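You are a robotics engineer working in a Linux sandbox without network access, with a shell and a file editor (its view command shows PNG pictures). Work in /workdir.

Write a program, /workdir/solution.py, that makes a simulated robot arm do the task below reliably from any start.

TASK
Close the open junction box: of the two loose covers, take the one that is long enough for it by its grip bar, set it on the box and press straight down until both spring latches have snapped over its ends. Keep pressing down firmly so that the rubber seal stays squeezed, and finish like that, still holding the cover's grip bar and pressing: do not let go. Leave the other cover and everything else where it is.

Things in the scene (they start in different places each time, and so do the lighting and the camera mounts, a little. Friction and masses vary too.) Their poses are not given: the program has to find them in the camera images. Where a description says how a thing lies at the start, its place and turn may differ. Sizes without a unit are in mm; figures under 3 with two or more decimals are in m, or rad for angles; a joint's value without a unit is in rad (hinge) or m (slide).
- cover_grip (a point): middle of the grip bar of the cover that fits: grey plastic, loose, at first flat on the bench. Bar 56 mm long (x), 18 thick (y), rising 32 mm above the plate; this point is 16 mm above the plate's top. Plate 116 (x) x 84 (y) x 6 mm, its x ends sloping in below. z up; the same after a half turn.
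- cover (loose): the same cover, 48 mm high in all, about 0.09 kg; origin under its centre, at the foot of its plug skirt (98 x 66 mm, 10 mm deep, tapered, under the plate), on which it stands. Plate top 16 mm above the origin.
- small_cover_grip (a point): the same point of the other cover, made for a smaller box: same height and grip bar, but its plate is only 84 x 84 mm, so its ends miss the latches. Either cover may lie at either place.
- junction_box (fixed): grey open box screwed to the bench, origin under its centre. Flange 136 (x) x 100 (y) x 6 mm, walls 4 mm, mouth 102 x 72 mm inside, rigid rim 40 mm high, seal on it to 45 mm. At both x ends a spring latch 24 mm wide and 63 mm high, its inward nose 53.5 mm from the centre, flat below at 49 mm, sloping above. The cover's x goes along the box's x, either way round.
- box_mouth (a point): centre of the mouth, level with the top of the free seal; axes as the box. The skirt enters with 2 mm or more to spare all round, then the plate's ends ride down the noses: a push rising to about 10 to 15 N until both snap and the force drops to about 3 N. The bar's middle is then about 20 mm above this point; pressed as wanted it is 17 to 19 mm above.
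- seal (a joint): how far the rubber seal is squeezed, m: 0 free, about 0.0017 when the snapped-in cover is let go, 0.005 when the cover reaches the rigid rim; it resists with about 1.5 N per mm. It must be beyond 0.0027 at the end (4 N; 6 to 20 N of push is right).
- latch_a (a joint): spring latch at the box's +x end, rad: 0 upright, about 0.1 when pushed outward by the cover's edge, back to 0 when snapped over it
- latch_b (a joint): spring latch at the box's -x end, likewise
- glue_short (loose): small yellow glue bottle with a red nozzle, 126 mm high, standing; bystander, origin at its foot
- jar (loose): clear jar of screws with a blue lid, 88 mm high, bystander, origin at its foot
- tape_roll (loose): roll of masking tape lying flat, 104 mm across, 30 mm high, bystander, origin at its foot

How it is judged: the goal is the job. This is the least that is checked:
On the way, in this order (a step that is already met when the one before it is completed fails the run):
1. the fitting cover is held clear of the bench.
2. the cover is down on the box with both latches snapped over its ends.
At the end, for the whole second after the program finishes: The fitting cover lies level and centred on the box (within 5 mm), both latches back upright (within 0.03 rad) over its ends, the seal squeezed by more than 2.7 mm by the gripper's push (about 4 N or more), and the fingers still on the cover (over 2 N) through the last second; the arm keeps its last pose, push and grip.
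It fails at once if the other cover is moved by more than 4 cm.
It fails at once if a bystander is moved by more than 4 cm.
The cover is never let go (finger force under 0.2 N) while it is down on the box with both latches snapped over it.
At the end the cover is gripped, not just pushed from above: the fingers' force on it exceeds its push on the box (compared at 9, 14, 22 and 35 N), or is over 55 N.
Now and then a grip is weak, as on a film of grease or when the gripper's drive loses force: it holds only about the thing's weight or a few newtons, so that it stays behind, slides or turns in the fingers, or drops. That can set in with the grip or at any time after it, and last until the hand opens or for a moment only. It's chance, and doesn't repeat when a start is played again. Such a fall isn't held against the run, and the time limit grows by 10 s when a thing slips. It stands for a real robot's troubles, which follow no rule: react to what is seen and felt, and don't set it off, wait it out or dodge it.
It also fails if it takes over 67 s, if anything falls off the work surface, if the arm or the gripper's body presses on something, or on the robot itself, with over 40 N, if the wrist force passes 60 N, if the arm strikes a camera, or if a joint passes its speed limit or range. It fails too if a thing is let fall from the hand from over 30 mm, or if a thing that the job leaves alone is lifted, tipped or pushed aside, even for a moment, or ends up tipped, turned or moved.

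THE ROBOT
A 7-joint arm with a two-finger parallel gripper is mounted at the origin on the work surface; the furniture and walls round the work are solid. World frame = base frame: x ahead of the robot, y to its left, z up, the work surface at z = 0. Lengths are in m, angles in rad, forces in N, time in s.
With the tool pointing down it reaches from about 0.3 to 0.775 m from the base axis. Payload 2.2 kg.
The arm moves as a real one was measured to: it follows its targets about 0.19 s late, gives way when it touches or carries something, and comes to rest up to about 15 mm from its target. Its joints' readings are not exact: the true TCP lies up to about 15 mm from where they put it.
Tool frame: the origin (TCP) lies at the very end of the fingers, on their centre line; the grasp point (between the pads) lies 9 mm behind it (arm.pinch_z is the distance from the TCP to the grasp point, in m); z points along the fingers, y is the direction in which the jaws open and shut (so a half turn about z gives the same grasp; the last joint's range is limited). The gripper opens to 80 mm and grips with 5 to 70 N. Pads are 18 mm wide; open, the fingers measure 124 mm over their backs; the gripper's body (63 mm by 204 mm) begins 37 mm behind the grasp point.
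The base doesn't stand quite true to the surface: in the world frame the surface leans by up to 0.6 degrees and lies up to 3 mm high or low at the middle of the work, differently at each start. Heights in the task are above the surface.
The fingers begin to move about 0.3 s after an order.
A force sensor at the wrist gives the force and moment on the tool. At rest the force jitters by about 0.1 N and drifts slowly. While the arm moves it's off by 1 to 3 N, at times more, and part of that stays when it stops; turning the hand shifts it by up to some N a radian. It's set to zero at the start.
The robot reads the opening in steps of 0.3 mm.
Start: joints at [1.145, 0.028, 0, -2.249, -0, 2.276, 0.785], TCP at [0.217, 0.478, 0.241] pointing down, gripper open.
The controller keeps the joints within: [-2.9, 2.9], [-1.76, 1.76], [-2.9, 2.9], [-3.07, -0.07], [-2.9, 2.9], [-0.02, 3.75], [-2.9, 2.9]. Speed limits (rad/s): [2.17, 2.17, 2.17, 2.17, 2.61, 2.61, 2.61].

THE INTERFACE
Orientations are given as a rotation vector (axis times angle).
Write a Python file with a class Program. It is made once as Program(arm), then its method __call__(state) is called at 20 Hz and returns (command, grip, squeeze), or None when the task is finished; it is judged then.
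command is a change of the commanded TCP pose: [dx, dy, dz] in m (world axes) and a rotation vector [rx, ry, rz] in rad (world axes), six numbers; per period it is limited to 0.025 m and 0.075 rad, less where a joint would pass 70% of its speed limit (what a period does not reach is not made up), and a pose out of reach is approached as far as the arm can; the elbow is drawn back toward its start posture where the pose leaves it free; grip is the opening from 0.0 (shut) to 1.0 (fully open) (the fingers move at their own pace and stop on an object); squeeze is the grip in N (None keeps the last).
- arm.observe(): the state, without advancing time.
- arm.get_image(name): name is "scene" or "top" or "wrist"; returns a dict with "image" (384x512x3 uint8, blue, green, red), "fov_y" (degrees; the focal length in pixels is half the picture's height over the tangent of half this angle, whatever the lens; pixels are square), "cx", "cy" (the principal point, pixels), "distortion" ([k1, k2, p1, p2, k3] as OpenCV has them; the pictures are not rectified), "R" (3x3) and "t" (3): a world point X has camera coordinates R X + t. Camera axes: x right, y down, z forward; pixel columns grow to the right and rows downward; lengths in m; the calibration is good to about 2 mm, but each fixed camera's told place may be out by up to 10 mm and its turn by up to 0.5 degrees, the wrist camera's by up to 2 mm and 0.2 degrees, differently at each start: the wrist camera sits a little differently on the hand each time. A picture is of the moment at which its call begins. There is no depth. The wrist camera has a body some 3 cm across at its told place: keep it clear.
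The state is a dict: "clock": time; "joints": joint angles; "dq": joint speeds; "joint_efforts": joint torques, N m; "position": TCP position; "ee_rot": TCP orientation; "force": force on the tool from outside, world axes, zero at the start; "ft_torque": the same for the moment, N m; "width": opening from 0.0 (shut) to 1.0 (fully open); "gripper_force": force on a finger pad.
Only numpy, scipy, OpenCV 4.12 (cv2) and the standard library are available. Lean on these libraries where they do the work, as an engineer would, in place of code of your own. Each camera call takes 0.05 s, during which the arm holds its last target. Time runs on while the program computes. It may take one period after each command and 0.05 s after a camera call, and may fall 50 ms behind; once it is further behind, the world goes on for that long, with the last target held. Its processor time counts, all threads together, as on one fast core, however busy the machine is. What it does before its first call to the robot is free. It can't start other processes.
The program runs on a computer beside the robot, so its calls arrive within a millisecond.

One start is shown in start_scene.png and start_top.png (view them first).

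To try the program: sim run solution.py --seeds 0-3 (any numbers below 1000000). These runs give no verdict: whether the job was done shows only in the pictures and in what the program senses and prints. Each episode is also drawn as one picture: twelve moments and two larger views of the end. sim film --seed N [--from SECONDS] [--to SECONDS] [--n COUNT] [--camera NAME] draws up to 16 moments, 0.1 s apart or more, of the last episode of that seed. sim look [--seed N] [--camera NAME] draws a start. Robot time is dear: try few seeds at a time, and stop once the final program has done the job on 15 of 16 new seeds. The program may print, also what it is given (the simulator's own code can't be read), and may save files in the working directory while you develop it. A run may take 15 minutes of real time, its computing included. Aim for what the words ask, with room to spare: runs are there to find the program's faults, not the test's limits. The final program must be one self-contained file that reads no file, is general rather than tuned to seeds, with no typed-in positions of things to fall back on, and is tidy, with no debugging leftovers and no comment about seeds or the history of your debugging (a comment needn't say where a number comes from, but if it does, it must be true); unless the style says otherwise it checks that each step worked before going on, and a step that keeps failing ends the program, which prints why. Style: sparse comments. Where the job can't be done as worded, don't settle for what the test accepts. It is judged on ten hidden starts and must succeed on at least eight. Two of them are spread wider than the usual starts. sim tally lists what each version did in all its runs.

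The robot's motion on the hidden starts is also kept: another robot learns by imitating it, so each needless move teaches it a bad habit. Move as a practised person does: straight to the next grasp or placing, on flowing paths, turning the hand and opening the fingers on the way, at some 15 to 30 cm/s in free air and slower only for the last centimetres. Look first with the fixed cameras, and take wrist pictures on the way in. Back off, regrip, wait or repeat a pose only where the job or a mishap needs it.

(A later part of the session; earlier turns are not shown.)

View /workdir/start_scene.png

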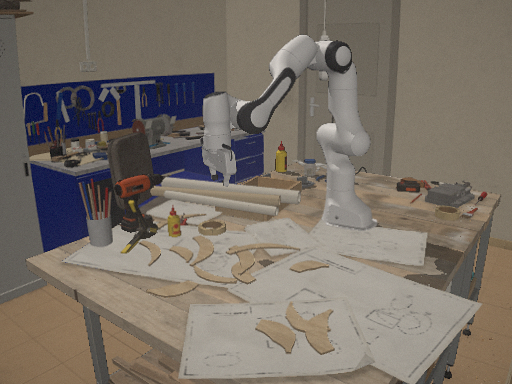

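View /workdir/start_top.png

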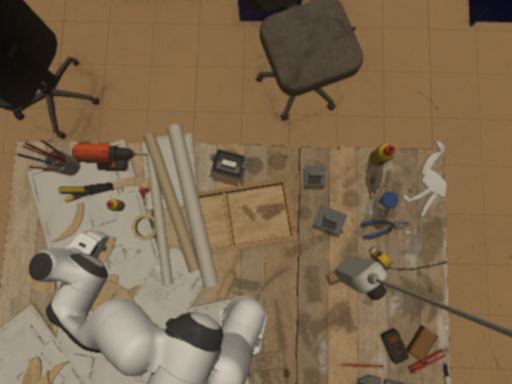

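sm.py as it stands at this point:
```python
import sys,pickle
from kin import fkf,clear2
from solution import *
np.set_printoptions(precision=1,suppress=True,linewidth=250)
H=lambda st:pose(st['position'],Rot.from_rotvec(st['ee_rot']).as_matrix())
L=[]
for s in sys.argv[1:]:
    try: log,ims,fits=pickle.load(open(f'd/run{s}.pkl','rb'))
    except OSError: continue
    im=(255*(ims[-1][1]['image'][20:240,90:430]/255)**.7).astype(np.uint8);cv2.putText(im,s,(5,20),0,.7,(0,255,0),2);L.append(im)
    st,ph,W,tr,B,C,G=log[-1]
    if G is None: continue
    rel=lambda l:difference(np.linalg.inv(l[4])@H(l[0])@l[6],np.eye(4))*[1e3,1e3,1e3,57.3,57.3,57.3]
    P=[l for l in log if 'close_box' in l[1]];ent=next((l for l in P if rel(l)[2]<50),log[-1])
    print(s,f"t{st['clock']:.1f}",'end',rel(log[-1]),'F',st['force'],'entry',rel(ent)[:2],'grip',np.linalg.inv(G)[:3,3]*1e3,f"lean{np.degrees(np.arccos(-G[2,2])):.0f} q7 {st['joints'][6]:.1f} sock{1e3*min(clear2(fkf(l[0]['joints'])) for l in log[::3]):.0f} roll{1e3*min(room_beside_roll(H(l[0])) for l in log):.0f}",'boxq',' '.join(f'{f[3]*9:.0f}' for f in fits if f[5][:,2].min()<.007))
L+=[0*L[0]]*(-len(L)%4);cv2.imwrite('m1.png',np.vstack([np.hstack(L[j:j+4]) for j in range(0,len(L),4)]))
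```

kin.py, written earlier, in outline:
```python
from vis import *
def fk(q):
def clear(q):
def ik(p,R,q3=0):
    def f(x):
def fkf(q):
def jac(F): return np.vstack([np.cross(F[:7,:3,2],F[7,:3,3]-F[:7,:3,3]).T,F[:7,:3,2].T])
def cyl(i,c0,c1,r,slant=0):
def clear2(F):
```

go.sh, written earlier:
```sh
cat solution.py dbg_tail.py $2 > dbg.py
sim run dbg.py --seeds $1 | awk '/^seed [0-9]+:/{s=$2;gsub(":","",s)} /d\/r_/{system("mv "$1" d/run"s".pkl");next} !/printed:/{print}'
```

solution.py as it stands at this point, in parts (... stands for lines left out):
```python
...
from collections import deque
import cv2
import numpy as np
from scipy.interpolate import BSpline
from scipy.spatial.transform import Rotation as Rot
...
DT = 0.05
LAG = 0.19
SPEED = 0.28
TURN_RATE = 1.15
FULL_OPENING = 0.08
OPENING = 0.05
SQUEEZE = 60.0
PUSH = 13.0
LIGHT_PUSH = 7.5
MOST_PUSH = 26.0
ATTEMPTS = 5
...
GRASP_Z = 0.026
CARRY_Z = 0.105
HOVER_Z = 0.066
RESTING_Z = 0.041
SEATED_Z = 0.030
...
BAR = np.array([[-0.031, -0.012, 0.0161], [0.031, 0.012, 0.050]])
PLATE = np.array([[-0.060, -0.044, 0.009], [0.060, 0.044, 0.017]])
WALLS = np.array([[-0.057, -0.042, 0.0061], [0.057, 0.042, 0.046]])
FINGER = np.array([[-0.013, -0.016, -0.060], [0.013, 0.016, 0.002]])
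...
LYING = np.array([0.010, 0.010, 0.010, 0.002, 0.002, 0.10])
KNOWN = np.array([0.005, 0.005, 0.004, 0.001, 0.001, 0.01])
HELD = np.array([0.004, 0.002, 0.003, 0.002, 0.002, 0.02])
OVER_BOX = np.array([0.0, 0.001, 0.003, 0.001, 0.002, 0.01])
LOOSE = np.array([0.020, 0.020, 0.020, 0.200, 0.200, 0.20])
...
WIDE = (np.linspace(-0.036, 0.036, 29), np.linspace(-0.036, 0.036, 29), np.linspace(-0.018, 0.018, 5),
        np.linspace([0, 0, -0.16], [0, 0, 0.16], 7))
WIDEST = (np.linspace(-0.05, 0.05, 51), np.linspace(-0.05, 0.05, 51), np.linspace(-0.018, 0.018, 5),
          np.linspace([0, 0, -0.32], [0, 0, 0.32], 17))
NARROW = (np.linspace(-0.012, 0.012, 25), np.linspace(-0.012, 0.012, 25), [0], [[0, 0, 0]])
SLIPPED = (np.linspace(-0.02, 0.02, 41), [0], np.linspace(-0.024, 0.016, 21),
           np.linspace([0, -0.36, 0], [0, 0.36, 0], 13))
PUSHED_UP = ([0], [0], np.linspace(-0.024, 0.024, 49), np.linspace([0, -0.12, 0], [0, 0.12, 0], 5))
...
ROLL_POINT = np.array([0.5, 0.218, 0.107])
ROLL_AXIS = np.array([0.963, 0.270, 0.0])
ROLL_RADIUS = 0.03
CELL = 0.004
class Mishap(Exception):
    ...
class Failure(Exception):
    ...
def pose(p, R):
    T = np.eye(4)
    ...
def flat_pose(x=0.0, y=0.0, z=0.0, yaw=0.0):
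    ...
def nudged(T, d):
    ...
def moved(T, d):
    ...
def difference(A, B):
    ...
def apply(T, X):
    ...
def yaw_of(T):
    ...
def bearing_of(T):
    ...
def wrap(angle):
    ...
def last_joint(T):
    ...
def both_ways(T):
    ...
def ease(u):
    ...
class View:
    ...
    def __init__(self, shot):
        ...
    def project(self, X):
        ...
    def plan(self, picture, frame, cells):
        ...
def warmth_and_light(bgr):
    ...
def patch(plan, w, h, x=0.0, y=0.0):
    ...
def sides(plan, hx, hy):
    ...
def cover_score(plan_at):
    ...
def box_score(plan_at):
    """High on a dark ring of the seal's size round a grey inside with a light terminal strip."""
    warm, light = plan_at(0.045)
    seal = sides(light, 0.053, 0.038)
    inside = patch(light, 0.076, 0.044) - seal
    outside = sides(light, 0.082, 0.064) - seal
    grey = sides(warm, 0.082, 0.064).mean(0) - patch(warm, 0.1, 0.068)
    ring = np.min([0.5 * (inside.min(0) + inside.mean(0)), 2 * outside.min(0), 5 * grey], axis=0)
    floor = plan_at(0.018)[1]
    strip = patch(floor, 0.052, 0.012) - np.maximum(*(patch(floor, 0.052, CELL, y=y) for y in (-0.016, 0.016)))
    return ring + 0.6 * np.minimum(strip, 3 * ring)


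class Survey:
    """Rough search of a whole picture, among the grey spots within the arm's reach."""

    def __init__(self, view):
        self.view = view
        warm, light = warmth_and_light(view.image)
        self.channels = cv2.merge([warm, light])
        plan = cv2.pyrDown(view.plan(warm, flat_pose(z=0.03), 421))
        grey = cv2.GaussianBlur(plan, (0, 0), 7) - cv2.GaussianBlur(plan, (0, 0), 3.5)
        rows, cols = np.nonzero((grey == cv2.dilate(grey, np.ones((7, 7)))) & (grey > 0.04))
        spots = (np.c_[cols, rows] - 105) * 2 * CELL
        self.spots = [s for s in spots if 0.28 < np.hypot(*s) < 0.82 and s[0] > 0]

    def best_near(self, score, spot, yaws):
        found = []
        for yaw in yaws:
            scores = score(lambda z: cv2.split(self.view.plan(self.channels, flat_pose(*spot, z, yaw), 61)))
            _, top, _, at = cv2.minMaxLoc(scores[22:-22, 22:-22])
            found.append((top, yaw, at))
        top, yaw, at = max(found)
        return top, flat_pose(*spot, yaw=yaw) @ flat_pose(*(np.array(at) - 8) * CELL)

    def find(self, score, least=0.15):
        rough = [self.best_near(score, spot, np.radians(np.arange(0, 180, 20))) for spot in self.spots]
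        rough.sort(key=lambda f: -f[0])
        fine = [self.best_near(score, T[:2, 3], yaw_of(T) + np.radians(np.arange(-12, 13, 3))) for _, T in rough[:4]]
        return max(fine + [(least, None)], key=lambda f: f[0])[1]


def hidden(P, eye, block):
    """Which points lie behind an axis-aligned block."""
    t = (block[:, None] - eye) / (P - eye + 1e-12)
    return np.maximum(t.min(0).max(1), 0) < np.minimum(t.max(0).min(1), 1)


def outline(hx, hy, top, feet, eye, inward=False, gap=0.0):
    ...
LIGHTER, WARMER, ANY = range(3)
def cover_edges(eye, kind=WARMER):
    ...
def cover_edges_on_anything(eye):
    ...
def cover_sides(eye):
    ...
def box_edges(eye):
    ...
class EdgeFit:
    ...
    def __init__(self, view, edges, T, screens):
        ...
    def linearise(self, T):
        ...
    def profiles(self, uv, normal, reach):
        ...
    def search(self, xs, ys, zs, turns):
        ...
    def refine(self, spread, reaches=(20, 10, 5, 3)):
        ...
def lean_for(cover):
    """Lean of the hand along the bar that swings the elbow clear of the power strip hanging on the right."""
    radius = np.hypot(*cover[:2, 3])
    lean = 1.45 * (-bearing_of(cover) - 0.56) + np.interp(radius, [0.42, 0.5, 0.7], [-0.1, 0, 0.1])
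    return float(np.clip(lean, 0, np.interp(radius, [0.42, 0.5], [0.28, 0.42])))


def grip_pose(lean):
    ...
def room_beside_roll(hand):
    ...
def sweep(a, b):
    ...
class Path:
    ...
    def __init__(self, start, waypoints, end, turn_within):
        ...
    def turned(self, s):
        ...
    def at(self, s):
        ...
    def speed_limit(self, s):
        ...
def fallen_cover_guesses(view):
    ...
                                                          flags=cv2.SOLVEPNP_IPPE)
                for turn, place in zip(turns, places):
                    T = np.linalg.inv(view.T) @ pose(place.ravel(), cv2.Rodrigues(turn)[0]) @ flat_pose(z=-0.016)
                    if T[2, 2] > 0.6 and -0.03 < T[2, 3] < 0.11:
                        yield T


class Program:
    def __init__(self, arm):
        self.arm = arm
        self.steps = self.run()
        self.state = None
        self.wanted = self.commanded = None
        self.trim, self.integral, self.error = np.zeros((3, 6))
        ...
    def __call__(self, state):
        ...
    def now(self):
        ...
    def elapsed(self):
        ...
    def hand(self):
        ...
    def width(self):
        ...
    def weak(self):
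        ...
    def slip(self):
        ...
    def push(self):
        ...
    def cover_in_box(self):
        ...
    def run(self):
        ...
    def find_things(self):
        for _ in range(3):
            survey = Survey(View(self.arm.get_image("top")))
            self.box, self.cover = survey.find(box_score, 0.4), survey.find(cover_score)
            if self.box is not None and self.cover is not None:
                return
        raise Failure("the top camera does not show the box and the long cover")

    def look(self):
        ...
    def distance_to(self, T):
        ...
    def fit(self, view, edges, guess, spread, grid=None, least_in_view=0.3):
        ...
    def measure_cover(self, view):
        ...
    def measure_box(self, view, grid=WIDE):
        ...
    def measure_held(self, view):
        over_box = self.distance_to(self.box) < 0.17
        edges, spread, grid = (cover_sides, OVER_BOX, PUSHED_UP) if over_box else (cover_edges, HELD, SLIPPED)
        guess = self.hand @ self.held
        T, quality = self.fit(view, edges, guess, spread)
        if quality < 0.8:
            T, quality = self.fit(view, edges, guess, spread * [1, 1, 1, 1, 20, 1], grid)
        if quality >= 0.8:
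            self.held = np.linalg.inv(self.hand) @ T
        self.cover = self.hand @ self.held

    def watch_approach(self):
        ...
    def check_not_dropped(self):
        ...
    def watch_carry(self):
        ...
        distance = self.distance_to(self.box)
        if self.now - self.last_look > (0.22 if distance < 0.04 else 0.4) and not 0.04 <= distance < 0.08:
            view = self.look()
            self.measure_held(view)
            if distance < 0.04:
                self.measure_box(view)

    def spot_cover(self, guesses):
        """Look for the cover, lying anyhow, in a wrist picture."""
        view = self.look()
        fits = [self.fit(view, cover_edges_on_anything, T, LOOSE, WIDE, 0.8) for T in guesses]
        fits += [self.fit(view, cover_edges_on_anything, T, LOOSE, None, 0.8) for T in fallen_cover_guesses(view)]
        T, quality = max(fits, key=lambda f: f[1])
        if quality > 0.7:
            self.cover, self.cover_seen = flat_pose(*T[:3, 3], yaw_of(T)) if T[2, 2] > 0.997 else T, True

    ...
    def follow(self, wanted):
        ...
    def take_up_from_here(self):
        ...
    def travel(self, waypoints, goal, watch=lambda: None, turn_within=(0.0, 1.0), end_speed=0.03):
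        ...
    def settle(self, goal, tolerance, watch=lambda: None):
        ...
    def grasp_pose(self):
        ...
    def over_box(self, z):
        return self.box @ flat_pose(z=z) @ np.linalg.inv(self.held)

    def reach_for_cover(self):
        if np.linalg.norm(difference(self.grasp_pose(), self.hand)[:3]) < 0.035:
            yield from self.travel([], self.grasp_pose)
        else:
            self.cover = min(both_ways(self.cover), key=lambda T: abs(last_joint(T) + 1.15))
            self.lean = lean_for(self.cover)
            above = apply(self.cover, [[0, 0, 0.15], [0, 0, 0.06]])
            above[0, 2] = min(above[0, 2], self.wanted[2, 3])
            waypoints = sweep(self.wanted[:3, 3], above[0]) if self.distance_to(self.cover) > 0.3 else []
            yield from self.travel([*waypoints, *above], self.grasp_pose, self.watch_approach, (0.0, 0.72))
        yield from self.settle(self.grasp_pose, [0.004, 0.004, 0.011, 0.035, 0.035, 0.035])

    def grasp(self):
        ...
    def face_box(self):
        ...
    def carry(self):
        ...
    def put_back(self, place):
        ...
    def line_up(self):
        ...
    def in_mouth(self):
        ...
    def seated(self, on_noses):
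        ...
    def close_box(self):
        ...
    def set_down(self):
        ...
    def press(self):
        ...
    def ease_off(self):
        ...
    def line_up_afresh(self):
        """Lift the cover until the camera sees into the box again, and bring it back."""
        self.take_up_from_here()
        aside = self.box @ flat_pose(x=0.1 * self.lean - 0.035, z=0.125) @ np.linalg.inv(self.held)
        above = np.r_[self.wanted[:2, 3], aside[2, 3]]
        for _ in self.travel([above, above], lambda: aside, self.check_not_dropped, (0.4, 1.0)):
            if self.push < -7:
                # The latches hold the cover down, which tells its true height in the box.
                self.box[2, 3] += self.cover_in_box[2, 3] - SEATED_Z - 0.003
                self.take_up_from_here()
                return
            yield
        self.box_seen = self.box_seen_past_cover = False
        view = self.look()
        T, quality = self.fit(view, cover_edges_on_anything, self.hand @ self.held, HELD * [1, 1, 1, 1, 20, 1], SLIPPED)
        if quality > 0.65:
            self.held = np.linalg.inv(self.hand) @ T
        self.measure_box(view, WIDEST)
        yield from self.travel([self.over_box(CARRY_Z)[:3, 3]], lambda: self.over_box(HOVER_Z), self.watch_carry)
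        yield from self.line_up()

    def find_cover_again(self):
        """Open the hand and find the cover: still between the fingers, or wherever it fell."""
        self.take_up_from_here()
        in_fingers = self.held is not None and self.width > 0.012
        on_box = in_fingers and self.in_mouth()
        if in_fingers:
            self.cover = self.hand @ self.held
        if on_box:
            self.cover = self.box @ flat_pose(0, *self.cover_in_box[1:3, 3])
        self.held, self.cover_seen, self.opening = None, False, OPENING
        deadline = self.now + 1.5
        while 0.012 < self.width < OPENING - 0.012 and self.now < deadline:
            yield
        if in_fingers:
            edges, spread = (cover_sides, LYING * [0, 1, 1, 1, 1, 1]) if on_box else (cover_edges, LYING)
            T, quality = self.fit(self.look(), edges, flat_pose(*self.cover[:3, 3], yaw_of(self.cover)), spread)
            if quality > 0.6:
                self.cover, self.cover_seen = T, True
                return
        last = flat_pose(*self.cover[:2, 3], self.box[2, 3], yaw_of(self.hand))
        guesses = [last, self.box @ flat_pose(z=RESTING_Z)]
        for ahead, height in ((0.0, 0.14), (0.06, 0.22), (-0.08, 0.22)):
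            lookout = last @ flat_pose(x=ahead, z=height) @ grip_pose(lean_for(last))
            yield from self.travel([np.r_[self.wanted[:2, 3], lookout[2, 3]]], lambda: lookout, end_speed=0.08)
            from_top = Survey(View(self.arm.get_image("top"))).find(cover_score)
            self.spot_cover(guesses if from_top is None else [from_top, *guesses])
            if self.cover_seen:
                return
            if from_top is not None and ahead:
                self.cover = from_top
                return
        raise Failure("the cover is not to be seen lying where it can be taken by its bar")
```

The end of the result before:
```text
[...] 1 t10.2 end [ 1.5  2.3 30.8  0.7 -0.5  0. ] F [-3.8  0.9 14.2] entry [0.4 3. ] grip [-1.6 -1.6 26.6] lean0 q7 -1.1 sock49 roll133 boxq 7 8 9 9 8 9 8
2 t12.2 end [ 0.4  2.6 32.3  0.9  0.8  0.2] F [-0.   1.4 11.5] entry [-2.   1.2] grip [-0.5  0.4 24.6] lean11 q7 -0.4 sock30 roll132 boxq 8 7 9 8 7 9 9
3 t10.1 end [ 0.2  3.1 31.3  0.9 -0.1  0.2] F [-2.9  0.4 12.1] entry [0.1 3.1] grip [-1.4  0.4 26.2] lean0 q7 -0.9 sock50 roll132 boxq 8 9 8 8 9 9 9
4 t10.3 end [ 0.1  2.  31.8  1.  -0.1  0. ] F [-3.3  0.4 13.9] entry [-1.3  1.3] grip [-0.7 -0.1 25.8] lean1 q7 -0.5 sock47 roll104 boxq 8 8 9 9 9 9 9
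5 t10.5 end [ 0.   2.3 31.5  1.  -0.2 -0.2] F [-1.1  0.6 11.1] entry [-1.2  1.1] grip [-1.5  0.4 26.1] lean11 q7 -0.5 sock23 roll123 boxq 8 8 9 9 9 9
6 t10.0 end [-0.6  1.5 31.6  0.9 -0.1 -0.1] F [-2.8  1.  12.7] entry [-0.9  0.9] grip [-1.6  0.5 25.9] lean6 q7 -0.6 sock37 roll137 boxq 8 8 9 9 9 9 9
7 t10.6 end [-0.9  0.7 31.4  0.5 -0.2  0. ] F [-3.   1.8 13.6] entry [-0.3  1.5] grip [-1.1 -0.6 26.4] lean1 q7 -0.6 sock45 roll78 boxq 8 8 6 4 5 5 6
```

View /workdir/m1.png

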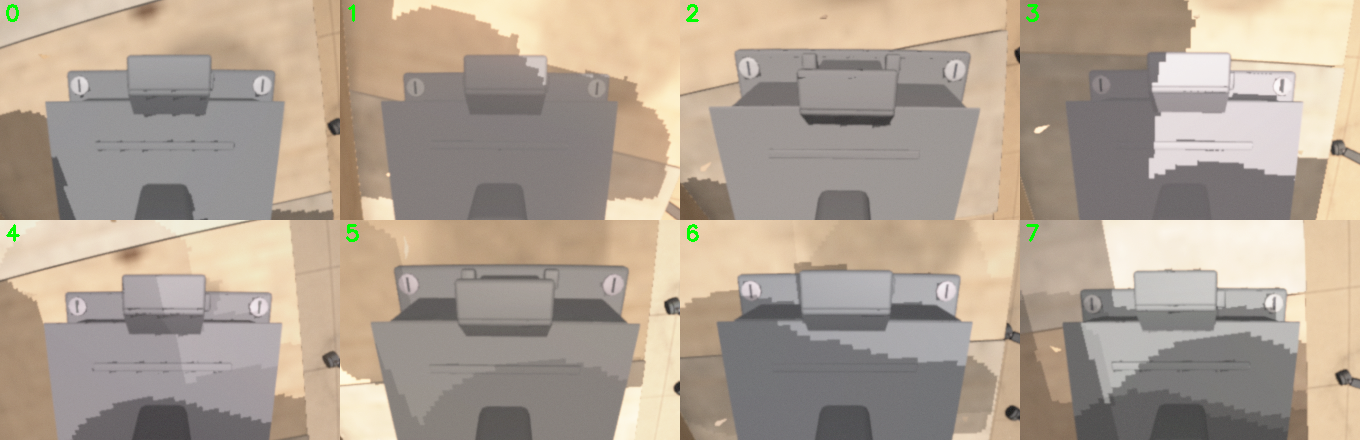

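```bash
cd /workdir; python3 - <<'E'
s=open('solution.py').read()
a='''        return self.box @ flat_pose(z=z) @ np.linalg.inv(self.held)
'''
assert a in s
s=s.replace(a,'''        """Hand pose for the cover at a height over the box, a little outward as the arm drifts inward going down."""
        outward = 0.0015 * self.box[:2, 3] / np.hypot(*self.box[:2, 3])
        return flat_pose(*outward) @ self.box @ flat_pose(z=z) @ np.linalg.inv(self.held)
''')
open('solution.py','w').write(s)
E
cat > inj.tmpl <<'E'
_P2=Program
class Program(_P2):
    t0=None;done=False
    def __call__(s,st):
        r=super().__call__(st)
        if r is None: return r
        if s.t0 is None and s.ph.startswith('PHASE'): s.t0=st['clock']
        if s.t0 is not None and not s.done and st['clock']>s.t0+DELAY:
            if 'KIND'=='weak':
                if r[1]>0: s.done=True;return r
                return r[0],r[1],5.0
            if st['clock']>s.t0+DELAY+.2: s.done=True
            return r[0],.28,r[2]
        return r
E
inj(){ sed "s|PHASE|$2|;s/DELAY/$3/g;s/KIND/$4/" inj.tmpl > inj.py; echo "== $*"; sh go.sh $1 inj.py | grep -v -e drawn -e ' run$'; }; declare -f inj > inj.sh
inj 20 carry 0.0 drop; inj 21 carry 0.9 weak; inj 22 close_box/press 0.3 weak; inj 5 carry 1.0 drop; inj 23 carry 1.1 drop; python3 sm.py 20 21 22 5 23
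```

View /workdir/pics/film_44_2.png

```text
== 20 carry 0.0 drop
seed 20: ran (14.86 s, 0.16 s of it while the program computed)
  peaks (forces smoothed over 0.04 s; joint_speed as a share of its limit): {'wrist_N': 15.55, 'joint_speed': 0.5}
    At 6.2 s: the cover slipped out of the fingers.
    The cover is latched and pressed with 12 N, gripped with 60 N.
    0.0 reach_for_cover/travel | 4.7 grasp | 5.4 carry | 5.9 carry/put_back/travel | 6.2 find_cover_again/travel | 6.9 reach_for_cover/travel | 8.2 reach_for_cover/settle | 8.3 grasp | 9.0 carry | 11.4 close_box/set_down | 12.2 close_box/press | 13.6 
== 21 carry 0.9 weak
seed 21: ran (15.36 s, 0.11 s of it while the program computed)
  peaks (forces smoothed over 0.04 s; joint_speed as a share of its limit): {'wrist_N': 11.97, 'joint_speed': 0.34}
    At 8.7 s: the grip is weak; the cover rests on the box for a new one.
    At 10.7 s: the grip is weak; the cover rests on the box for a new one.
    The cover is latched and pressed with 12 N, gripped with 60 N.
    0.0 reach_for_cover/travel | 4.4 grasp | 5.2 carry | 7.7 close_box/set_down | 8.6 close_box/press/ease_off | 8.7 find_cover_again | 9.3 reach_for_cover/travel | 9.5 grasp | 10.2 close_box/set_down | 10.7 find_cover_again | 11.3 reach_for_cover/travel | 11.5 grasp | 12.2 close_box/set_down | 12.6 close_box/press | 14.1 
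== 22 close_box/press 0.3 weak
seed 22: ran (14.87 s, 0.12 s of it while the program computed)
  peaks (forces smoothed over 0.04 s; joint_speed as a share of its limit): {'wrist_N': 14.83, 'joint_speed': 0.36}
    At 10.4 s: the grip is weak; the cover rests on the box for a new one.
    The cover is latched and pressed with 12 N, gripped with 60 N.
    0.0 reach_for_cover/travel | 4.9 grasp | 5.6 carry | 8.5 close_box/set_down | 9.4 close_box/press | 9.8 close_box/press/ease_off | 10.4 find_cover_again | 11.0 reach_for_cover/travel | 11.2 grasp | 11.9 close_box/set_down | 12.3 close_box/press | 13.6 
== 5 carry 1.0 drop
seed 5: ran (10.87 s, 0.12 s of it while the program computed)
  peaks (forces smoothed over 0.04 s; joint_speed as a share of its limit): {'wrist_N': 4.03, 'joint_speed': 0.39}
    At 7.1 s: the cover slipped out of the fingers.
    Stopped: the cover is not to be seen lying where it can be taken by its bar.
    0.0 reach_for_cover/travel | 4.6 grasp | 5.3 carry | 7.1 find_cover_again/travel | 9.5 
== 23 carry 1.1 drop
seed 23: ran (15.52 s, 0.07 s of it while the program computed)
  peaks (forces smoothed over 0.04 s; joint_speed as a share of its limit): {'wrist_N': 20.59, 'joint_speed': 0.27}
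    At 7.5 s: the cover slipped out of the fingers.
    The cover is latched and pressed with 15 N, gripped with 60 N.
    0.0 reach_for_cover/travel | 4.8 grasp | 5.6 carry | 7.5 find_cover_again/travel | 8.1 reach_for_cover/travel | 9.4 grasp | 10.2 carry | 11.8 close_box/set_down | 12.6 close_box/press | 14.2 
20 t13.6 end [ 0.   0.6 33.5  0.8 -0.3 -0.2] F [-3.1  1.4 11.9] entry [-0.9 -0.6] grip [-0.8 -0.2 26.2] lean8 q7 -0.7 sock17 roll141 boxq 7 8 9 9 9 9
21 t14.1 end [-1.2  3.6 32.1  1.1  0.3 -0. ] F [ 1.   0.3 11.6] entry [-1.2 -0.9] grip [ 0.8 -0.3 25.2] lean1 q7 -0.6 sock38 roll117 boxq 8 9 9 9 9 9 9 9 9
22 t13.6 end [-0.5  0.8 32.6  0.7  0.2  0.2] F [-0.5 -0.1 11.9] entry [-0.8 -0. ] grip [-0.4 -0.1 24.9] lean18 q7 -0.4 sock5 roll45 boxq 8 0 9 9 9 9 9 9
23 t14.2 end [-3.4  1.7 31.8  0.9  0.2  0. ] F [-3.8 -0.7 13.9] entry [-2.1  1.5] grip [-0.2  0.5 28.3] lean0 q7 -0.6 sock54 roll113 boxq 8 6 5 9 9 8
```

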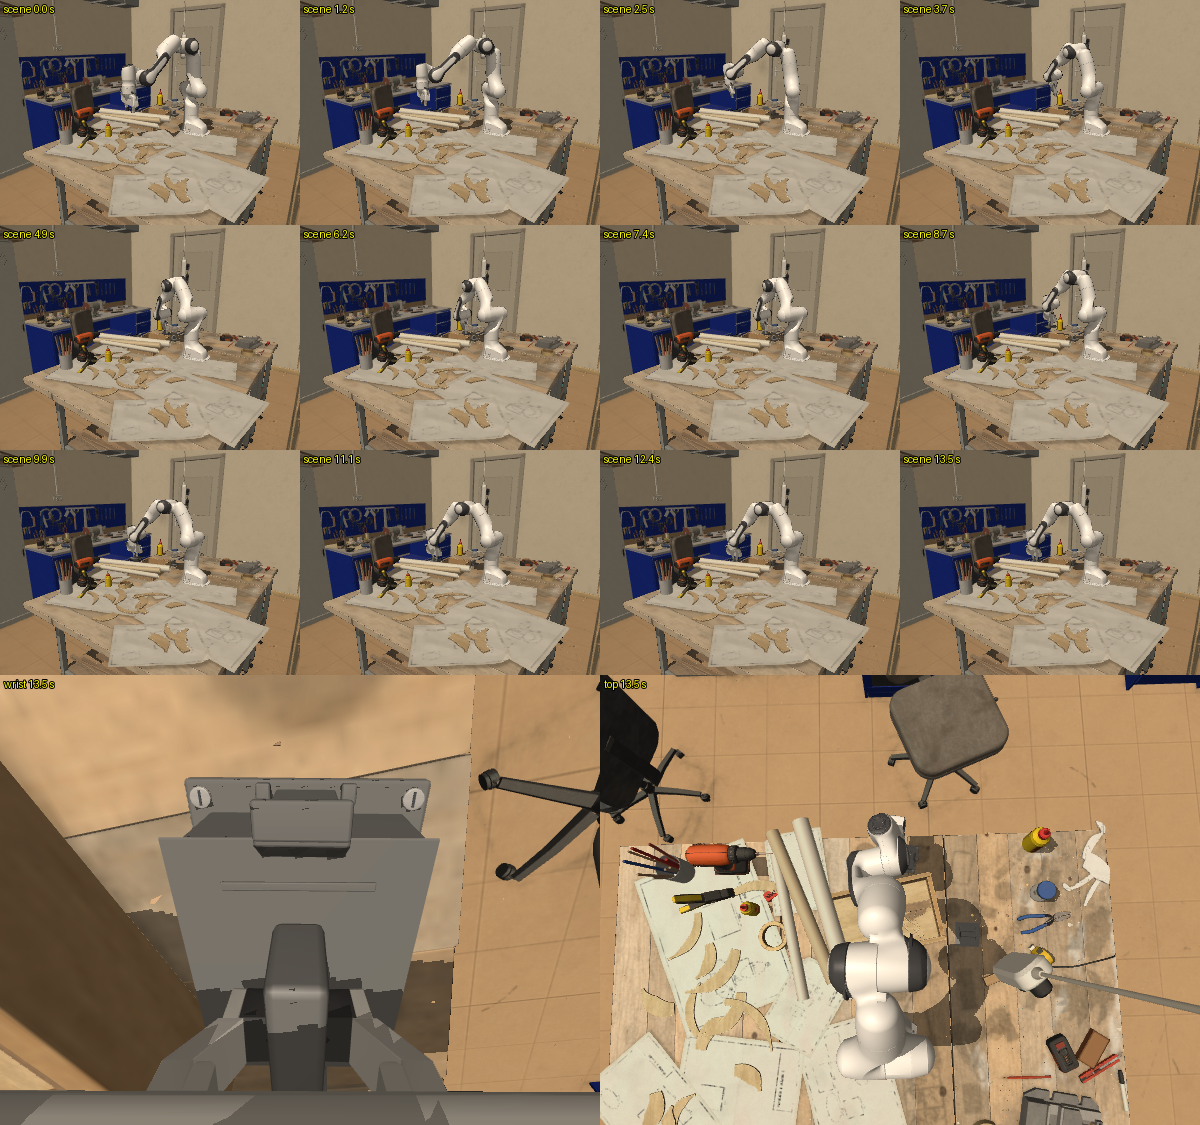

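```bash
cd /workdir; sim film --seed 5 --from 6.2 --to 9.5 --n 12 --camera wrist; cp $(ls -t pics/part* | head -1) m0.png; python3 - <<'E'
import pickle
from solution import *
for s in (22,20):
    log=pickle.load(open(f'd/run{s}.pkl','rb'))[0];C=log[85][5];print(C[:2,3],np.degrees([bearing_of(C),bearing_of(log[0][5]),yaw_of(C)]))
E
python3 an.py 21 l 9.9 11 2; sim tally | tail -8
```

View /workdir/m0.png

```text
picture: /workdir/pics/part_1_5.png
[ 0.38149299 -0.37071336] [-44.17896838 -44.26886034 101.90575736]
[ 0.42864312 -0.31400126] [-36.22453203 -36.85747706 123.31447993]
9.91 grasp        err [ 0.6 -0.1 -1.7] rel [0. 0. 0.] [0. 0. 0.] F [ 0.2  0.1 -0.1] M [-0.6  0.1 -0.1] w39.2 g0
10.01 grasp        err [ 0.7 -0.1 -1.5] rel [0. 0. 0.] [0. 0. 0.] F [0.3 0.1 0. ] M [-0.5  0.2 -0. ] w29.4 g0
10.11 grasp        err [ 0.8  0.  -1.3] rel [0. 0. 0.] [0. 0. 0.] F [0.2 0.2 0.1] M [-0.6  0.2  0. ] w19.6 g0
10.21 close_box/se err [ 1.  -0.2  0.8] rel [ 0.  -2.8 43.5] [ 0.   0.  -0.1] F [-0.4 -0.1  0.1] M [-0.8  1.6  0. ] w17.6 g60
10.36 close_box/se err [ 1.2 -0.5  6.8] rel [ 0.  -2.8 43.5] [-0.   0.  -0.1] F [-1.3  0.2  0.2] M [-0.8  3.  -0.2] w17.9 g11
10.46 close_box/se err [ 1.  -0.6 10.8] rel [-0.2 -2.6 43.5] [ 0.   0.  -0.1] F [0.1 0.2 0.5] M [-0.6  0.  -0.1] w17.9 g7
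10.61 close_box/se err [ 0.6 -0.7 16.1] rel [-0.3 -2.2 42.8] [ 0.1  0.  -0.1] F [0.8 0.2 0.7] M [-0.7 -1.2 -0. ] w17.9 g7
10.71 find_cover_a err [0. 0. 0.] rel [0. 0. 0.] [0. 0. 0.] F [ 0.8 -0.   1.2] M [-0.8 -1.2 -0. ] w17.9 g7
10.86 find_cover_a err [ 0.   0.  -4.5] rel [0. 0. 0.] [0. 0. 0.] F [0.1 0.2 4.5] M [-0.2  0.  -0.1] w17.6 g60
10.96 find_cover_a err [ 0.7  0.  -3.3] rel [0. 0. 0.] [0. 0. 0.] F [-1.7 -0.   1.3] M [-0.7  4.1 -0.3] w17.6 g60
version 8, dbg.py: 5 runs, on seeds 11-15; peak wrist force 20 N, highest fall 0 mm, largest shift of a thing to be left alone 0 mm
version 9, dbg.py: 8 runs, on seeds 0-7; peak wrist force 22 N, highest fall 0 mm, largest shift of a thing to be left alone 0 mm
version 10, dbg.py: 1 runs, on seeds 20; peak wrist force 16 N, highest fall 4 mm, largest shift of a thing to be left alone 0 mm
version 11, dbg.py: 1 runs, on seeds 21; peak wrist force 12 N, highest fall 0 mm, largest shift of a thing to be left alone 0 mm
version 12, dbg.py: 1 runs, on seeds 22; peak wrist force 15 N, highest fall 0 mm, largest shift of a thing to be left alone 0 mm
version 13, dbg.py: 1 runs, on seeds 5; peak wrist force 4 N, highest fall 24 mm, largest shift of a thing to be left alone 1 mm
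version 14, dbg.py: 1 runs, on seeds 23; peak wrist force 21 N, highest fall 70 mm, largest shift of a thing to be left alone 0 mm
The program as it stands hasn't run.
```

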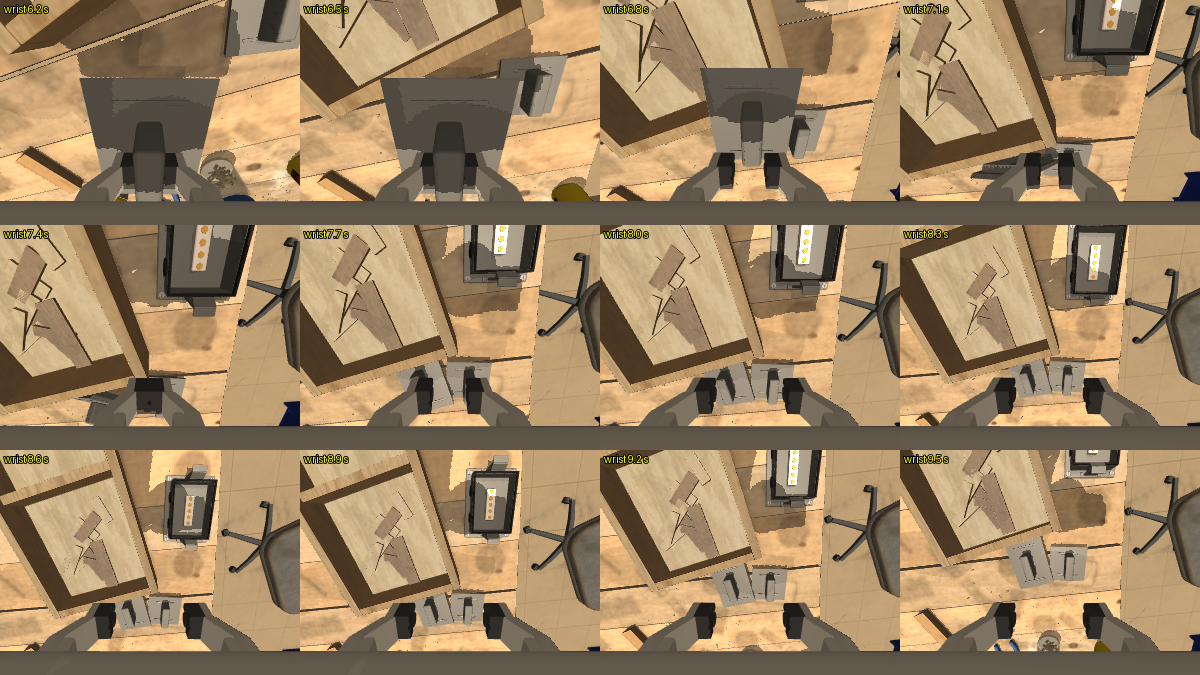

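```bash
cd /workdir; cat > t13.py <<'E'
from kin import fkf,clear2,step,Q0
from solution import *
import pickle
from multiprocessing import Pool
def run(q,path,end):
    s=v=0;c=[]
    while s<path.length:
        v=min(v+.035,path.speed_limit(s),end+2.2*(path.length-s));s=min(s+v*DT,path.length);T=path.at(s)
        q=step(q,T[:3,3],Rot.from_matrix(T[:3,:3]))
        if T[1,3]<-.2:c.append(clear2(fkf(q)))
    return q,min(c)
def cl(a):
    x,y,yaw,lean=a;C=flat_pose(x,y,0,yaw);lean=lean_for(C) if lean is None else lean;G=C@grip_pose(lean);S=fkf(Q0)[7]
    ab=apply(C,[[0,0,.15],[0,0,.06]]);q,c0=run(Q0.copy(),Path(S,[*sweep(S[:3,3],ab[0]),*ab],G,(0,.72)),.03)
    for i in range(45): q=step(q,G[:3,3],Rot.from_matrix(G[:3,:3]))
    c1=clear2(fkf(q));q6=q[5];E=flat_pose(.6,.03,.066,1.55)@grip_pose(lean);th=E[:3,3]+[0,0,.039];top=np.r_[x,y,th[2]]
    q,c2=run(q,Path(G,[.65*G[:3,3]+.35*top,top,.7*top+.3*th,th],E,(.14,.76)),.04)
    return round(1e3*min(c0,c1,c2)),'agl'[np.argmin([c0,c1,c2])],q6,lean
if __name__=='__main__':
  for s in (22,9,11,20):
    log=pickle.load(open(f'd/run{s}.pkl','rb'))[0];C=log[85][5];print(s,[round(1e3*clear2(fkf(l[0]['joints']))) for l in log[60:135:5]],cl((*C[:2,3],yaw_of(C),None)))
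  with Pool(4) as P:
    for r,az in ((.44,-43),(.44,-48),(.5,-40),(.5,-44),(.5,-49),(.57,-38),(.57,-43),(.57,-47),(.67,-38)):
        xy=r*np.array([np.cos(np.radians(az)),np.sin(np.radians(az))])
        print(r,az,xy.round(2),' | '.join(' '.join(f'{c}{w}'+'!'*int(q>3.65) for c,w,q,l in P.map(cl,[(*xy,yaw,t) for t in (.2,.3,.4,.5)])) for yaw in (1,1.5,1.85,2.2)))
E
OMP_NUM_THREADS=1 python3 t13.py
```

```text
22 [125, 88, 53, 20, 6, 12, 20, 22, 23, 24, 25, 18, 21, 62, 108] (6, 'a', np.float64(3.163858579444406), 0.3220216768754986)
9 [105, 71, 37, 11, 16, 13, 18, 16, 17, 17, 17, 17, 40, 72, 115] (15, 'a', np.float64(3.2039494871874417), 0.2938769602227502)
11 [110, 74, 39, 11, 22, 29, 34, 36, 36, 36, 36, 24, 45, 79, 121] (17, 'a', np.float64(3.0150668577203983), 0.28189845014181225)
20 [120, 86, 51, 36, 49, 46, 47, 44, 44, 42, 35, 36, 34, 24, 24] (25, 'l', np.float64(2.935801393278979), 0.12041864238789822)
0.44 -43 [ 0.32 -0.3 ] 26l 29l 31l 36l | 33a 27a 7l 3g | 28a 25a -18l -13l | 16g 16g -18a -19a
0.44 -48 [ 0.29 -0.33] 12l 16a 16l 17l | 14a 12a -12l -13g | 10g 13a -20a -17a | 3g -3g -3g -12a
0.5 -40 [ 0.38 -0.32] 22l 32l 43l 53l | 24l 30a 30a 31a | 25l 27a 19a -16l | 19l 24a 20a -20a
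0.5 -44 [ 0.36 -0.35] 4l 12l 22l 31l | 8l 13a 12a 10l | 9l 15a 6a -19l | -1l 1g 4g -20a
0.5 -49 [ 0.33 -0.38] -7l -2l 3a 6l | -5l 0a -1a -12l | -10g -3a -1a -20a | -15g -18g -16a -17a
0.57 -38 [ 0.45 -0.35] 34l 48l 62l 76l | 30l 44l 52a 58a | 25l 37a 36a 36a | 16l 25l 20a 16a
0.57 -43 [ 0.42 -0.39] 5l 19l 33l 47l | 2l 16l 22a 27a | -2l 9a 9a 6a | -9l -4l -4a -5a
0.57 -47 [ 0.39 -0.42] -13l -4l 10l 24l | -13l -3l 0a 2a | -16l -6a -9a -7a | -17l -19a -19a -17a
0.67 -38 [ 0.53 -0.41] 20l 35l 49l 64l | 19l 35l 52l 69a | 12l 27l 43a 55a | 1l 8l 16a 22a
```

```bash
cd /workdir; cat > t14.py <<'E'
from t13 import *
def c2(a):
    (x,y,yaw,lean),(h,h2,tw,back)=a;C=flat_pose(x,y,0,yaw);G=C@grip_pose(lean);S=fkf(Q0)[7]
    ab=apply(C,[[back*lean*(h-.026),0,h],[back*lean*(h2-.026),0,h2]]);q,c0=run(Q0.copy(),Path(S,[*sweep(S[:3,3],ab[0]*[1,1,0]+[0,0,.15]),*ab],G,(0,tw)),.03)
    return round(1e3*c0)
cases=[(.36,-.35,1.5,.33),(.38,-.37,1.8,.33),(.42,-.39,1.85,.35),(.33,-.38,1.5,.35),(.33,-.38,1.5,.42),(.39,-.42,1.5,.42),(.39,-.42,1.85,.42),(.33,-.38,1.1,.42)]
with Pool(4) as P:
    for p in ((.15,.06,.72,0),(.15,.06,.5,0),(.11,.06,.72,0),(.15,.06,.72,1),(.15,.06,.55,1),(.13,.06,.55,1.3)): print(p,P.map(c2,[(c,p) for c in cases]))
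E
OMP_NUM_THREADS=1 python3 t14.py
```

```text
(0.15, 0.06, 0.72, 0) [12, 6, 9, 1, -1, -1, -8, 1]
(0.15, 0.06, 0.5, 0) [12, 6, 9, 1, -1, -1, -8, 1]
(0.11, 0.06, 0.72, 0) [16, 9, 12, -1, -1, 7, -7, 7]
(0.15, 0.06, 0.72, 1) [23, 15, 17, 3, 2, 12, -2, 17]
(0.15, 0.06, 0.55, 1) [23, 15, 17, 3, 2, 12, -2, 17]
(0.13, 0.06, 0.55, 1.3) [25, 15, 19, 4, 4, 18, -1, 22]
```

```bash
cd /workdir; python3 - <<'E'
s=open('solution.py').read()
def rep(a,b):
    global s
    assert s.count(a)==1,a
    s=s.replace(a,b)
def between(a,b,new):
    global s
    i=s.index(a);j=s.index(b,i) if b else len(s)
    s=s[:i]+new+s[j:]
rep("np.interp(radius, [0.42, 0.5], [0.28, 0.42])","np.interp(radius, [0.44, 0.56], [0.28, 0.42])")
rep("[-0.1, 0, 0.1])","[-0.1, 0.02, 0.12])")
rep("above = apply(self.cover, [[0, 0, 0.15], [0, 0, 0.06]])","above = apply(self.grasp_pose(), [[0, 0, -0.124], [0, 0, -0.034]])")
rep('''            self.held = np.linalg.inv(self.hand) @ T
        self.cover = self.hand @ self.held
''','''            self.cover, self.held = T, np.linalg.inv(self.hand) @ T
''')
between("    def find(self, score","def hidden",'''    def candidates(self, score, least):
        """Poses that score at least so much, best first."""
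        rough = [self.best_near(score, spot, np.radians(np.arange(0, 180, 20))) for spot in self.spots]
        rough.sort(key=lambda f: -f[0])
        fine = [self.best_near(score, T[:2, 3], yaw_of(T) + np.radians(np.arange(-12, 13, 3))) for _, T in rough[:4]]
        return [T for top, T in sorted(fine, key=lambda f: -f[0]) if top >= least]


''')
rep('''    """Rough search of a whole picture, among the grey spots within the arm's reach."""

    def __init__(self, view):''','''    """Rough search of a picture, at given spots or else at the grey ones within the arm's reach."""

    def __init__(self, view, spots=None):''')
between("        plan = cv2.pyrDown","    def best_near",'''        self.spots = self.grey_spots(warm) if spots is None else spots

    def grey_spots(self, warm):
        plan = cv2.pyrDown(self.view.plan(warm, flat_pose(z=0.03), 421))
        grey = cv2.GaussianBlur(plan, (0, 0), 7) - cv2.GaussianBlur(plan, (0, 0), 3.5)
        rows, cols = np.nonzero((grey == cv2.dilate(grey, np.ones((7, 7)))) & (grey > 0.04))
        spots = (np.c_[cols, rows] - len(plan) // 2) * 2 * CELL
        return [s for s in spots if 0.28 < np.hypot(*s) < 0.82 and s[0] > 0]

''')
between("        for _ in range(3):\n            survey","    def look",'''        everywhere = [(x, y) for x in np.arange(0.1, 0.8, 0.05) for y in np.arange(-0.7, 0.7, 0.05)
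                      if 0.28 < np.hypot(x, y) < 0.82]
        for spots in (None, everywhere):
            survey = Survey(View(self.arm.get_image("top")), spots)
            boxes = survey.candidates(box_score, 0.4 if spots else 0.55)
            covers = survey.candidates(cover_score, 0.1 if spots else 0.22)
            if boxes and covers:
                self.box, self.cover = boxes[0], covers[0]
                return
        raise Failure("the top camera does not show the box and the long cover")

''')
between("    def spot_cover","    # Moving",'''    def spot_cover(self):
        """Look for the cover, lying anyhow, in a wrist picture."""
        view = self.look()
        steps = np.linspace(-0.15, 0.15, 7)
        survey = Survey(view, [self.state["position"][:2] + [x, y] for x in steps for y in steps])
        guesses = survey.candidates(cover_score, 0.0) + [self.box @ flat_pose(z=RESTING_Z)]
        fits = [self.fit(view, cover_edges_on_anything, T, LOOSE, WIDE, 0.8) for T in guesses]
        fits += [self.fit(view, cover_edges_on_anything, T, LOOSE, None, 0.8) for T in fallen_cover_guesses(view)]
        fits = [(T, quality) for T, quality in fits if quality > 0.7 and looks_like_plate(view, T)]
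        if fits:
            T = max(fits, key=lambda f: f[1])[0]
            self.cover, self.cover_seen = flat_pose(*T[:3, 3], yaw_of(T)) if T[2, 2] > 0.997 else T, True

''')
rep("class Program:",'''def looks_like_plate(view, T):
    """Whether the plate would be of one colour at this pose, which the open box and the wood are not."""
    plan = view.plan(view.image, T @ flat_pose(z=0.016), 27)[4:-4]
    warm = warmth_and_light(plan)[0]
    return np.ptp(np.percentile(warm, [1, 99])) < 0.2 and np.median(warm) < np.median(warmth_and_light(view.image)[0])


class Program:''')
between("        last = flat_pose(*self.cover",None,'''        last = flat_pose(*self.cover[:2, 3], self.box[2, 3], yaw_of(self.hand))
        for ahead, height in ((0.02, 0.16), (-0.08, 0.19), (0.1, 0.19)):
            place = last @ flat_pose(x=ahead)
            lean = lean_for(place)
            lookout = place @ grip_pose(lean) @ flat_pose(z=-height)
            above = np.r_[self.wanted[:2, 3], max(self.wanted[2, 3], 0.13)]
            yield from self.travel([above], lambda: lookout, end_speed=0.08)
            yield from self.settle(lambda: lookout, 0.02)
            self.spot_cover()
            if self.cover_seen:
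                return
        from_top = Survey(View(self.arm.get_image("top"))).candidates(cover_score, 0.2)
        if not from_top:
            raise Failure("the cover is not to be seen lying where it can be taken by its bar")
        self.cover = from_top[0]
''')
rep('''            lean = lean_for(place)
            lookout = place @ grip_pose(lean)''','''            lookout = place @ grip_pose(lean_for(place))''')
open('solution.py','w').write(s)
E
cat > t15.py <<'E'
import pickle,time
from solution import *
for s in (5,23,20):
    log,ims,fits=pickle.load(open(f'd/run{s}.pkl','rb'))
    for st,sh,n in ims:
        if n=='wrist' and st['width']>.55 and st['position'][2]>.1:
            class A: observe=lambda s:st; get_image=lambda s,n:sh
            P=Program(A());P.box=log[-1][4];t=time.time();P.spot_cover();print(s,round(st['clock'],1),round(time.time()-t,2),None if P.cover is None else (P.cover[:3,3].round(3),round(yaw_of(P.cover),2),P.cover[2,2]))
class A: get_image=lambda s,n:ims[0][1]
P=Program(A());P.find_things();print(P.box[:2,3],P.cover[:2,3])
Survey.grey_spots=lambda s,w:[]
t=time.time();P.find_things();print(P.box[:2,3],P.cover[:2,3],time.time()-t)
E
python3 t15.py
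```

```text
5 2.2 0.39 None
5 3.4 0.36 (array([ 0.367, -0.323,  0.002]), np.float64(1.24), np.float64(1.0))
5 3.7 0.34 (array([ 0.365, -0.321,  0.001]), np.float64(1.24), np.float64(0.9999999999999999))
5 4.0 0.37 (array([ 0.365, -0.319,  0.   ]), np.float64(1.24), np.float64(1.0))
5 8.5 0.35 None
5 9.5 0.31 (array([ 0.46 , -0.249, -0.003]), np.float64(1.71), np.float64(1.0))
23 2.7 0.32 None
23 3.7 0.22 None
23 4.0 0.36 (array([ 0.617, -0.331,  0.015]), np.float64(-1.82), np.float64(1.0))
23 4.3 0.33 (array([ 0.617, -0.33 ,  0.013]), np.float64(1.32), np.float64(1.0))
23 8.4 0.29 (array([ 0.624, -0.101,  0.011]), np.float64(1.53), np.float64(1.0))
23 8.8 0.32 (array([ 0.623, -0.1  ,  0.011]), np.float64(1.53), np.float64(1.0))
20 2.7 0.39 None
20 3.5 0.38 (array([ 0.43 , -0.319,  0.008]), np.float64(2.15), np.float64(0.9999999999999999))
20 3.9 0.31 (array([ 0.428, -0.316,  0.008]), np.float64(2.15), np.float64(1.0))
20 7.0 0.32 (array([ 0.433, -0.323,  0.008]), np.float64(2.15), np.float64(1.0))
20 7.3 0.3 (array([ 0.433, -0.323,  0.008]), np.float64(2.15), np.float64(1.0))
20 7.7 0.39 (array([ 0.434, -0.321,  0.008]), np.float64(2.15), np.float64(1.0))
[ 0.60232172 -0.02309697] [ 0.424      -0.31785641]
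[ 0.60232172 -0.01709697] [ 0.42575129 -0.314     ] 3.016354560852051
```

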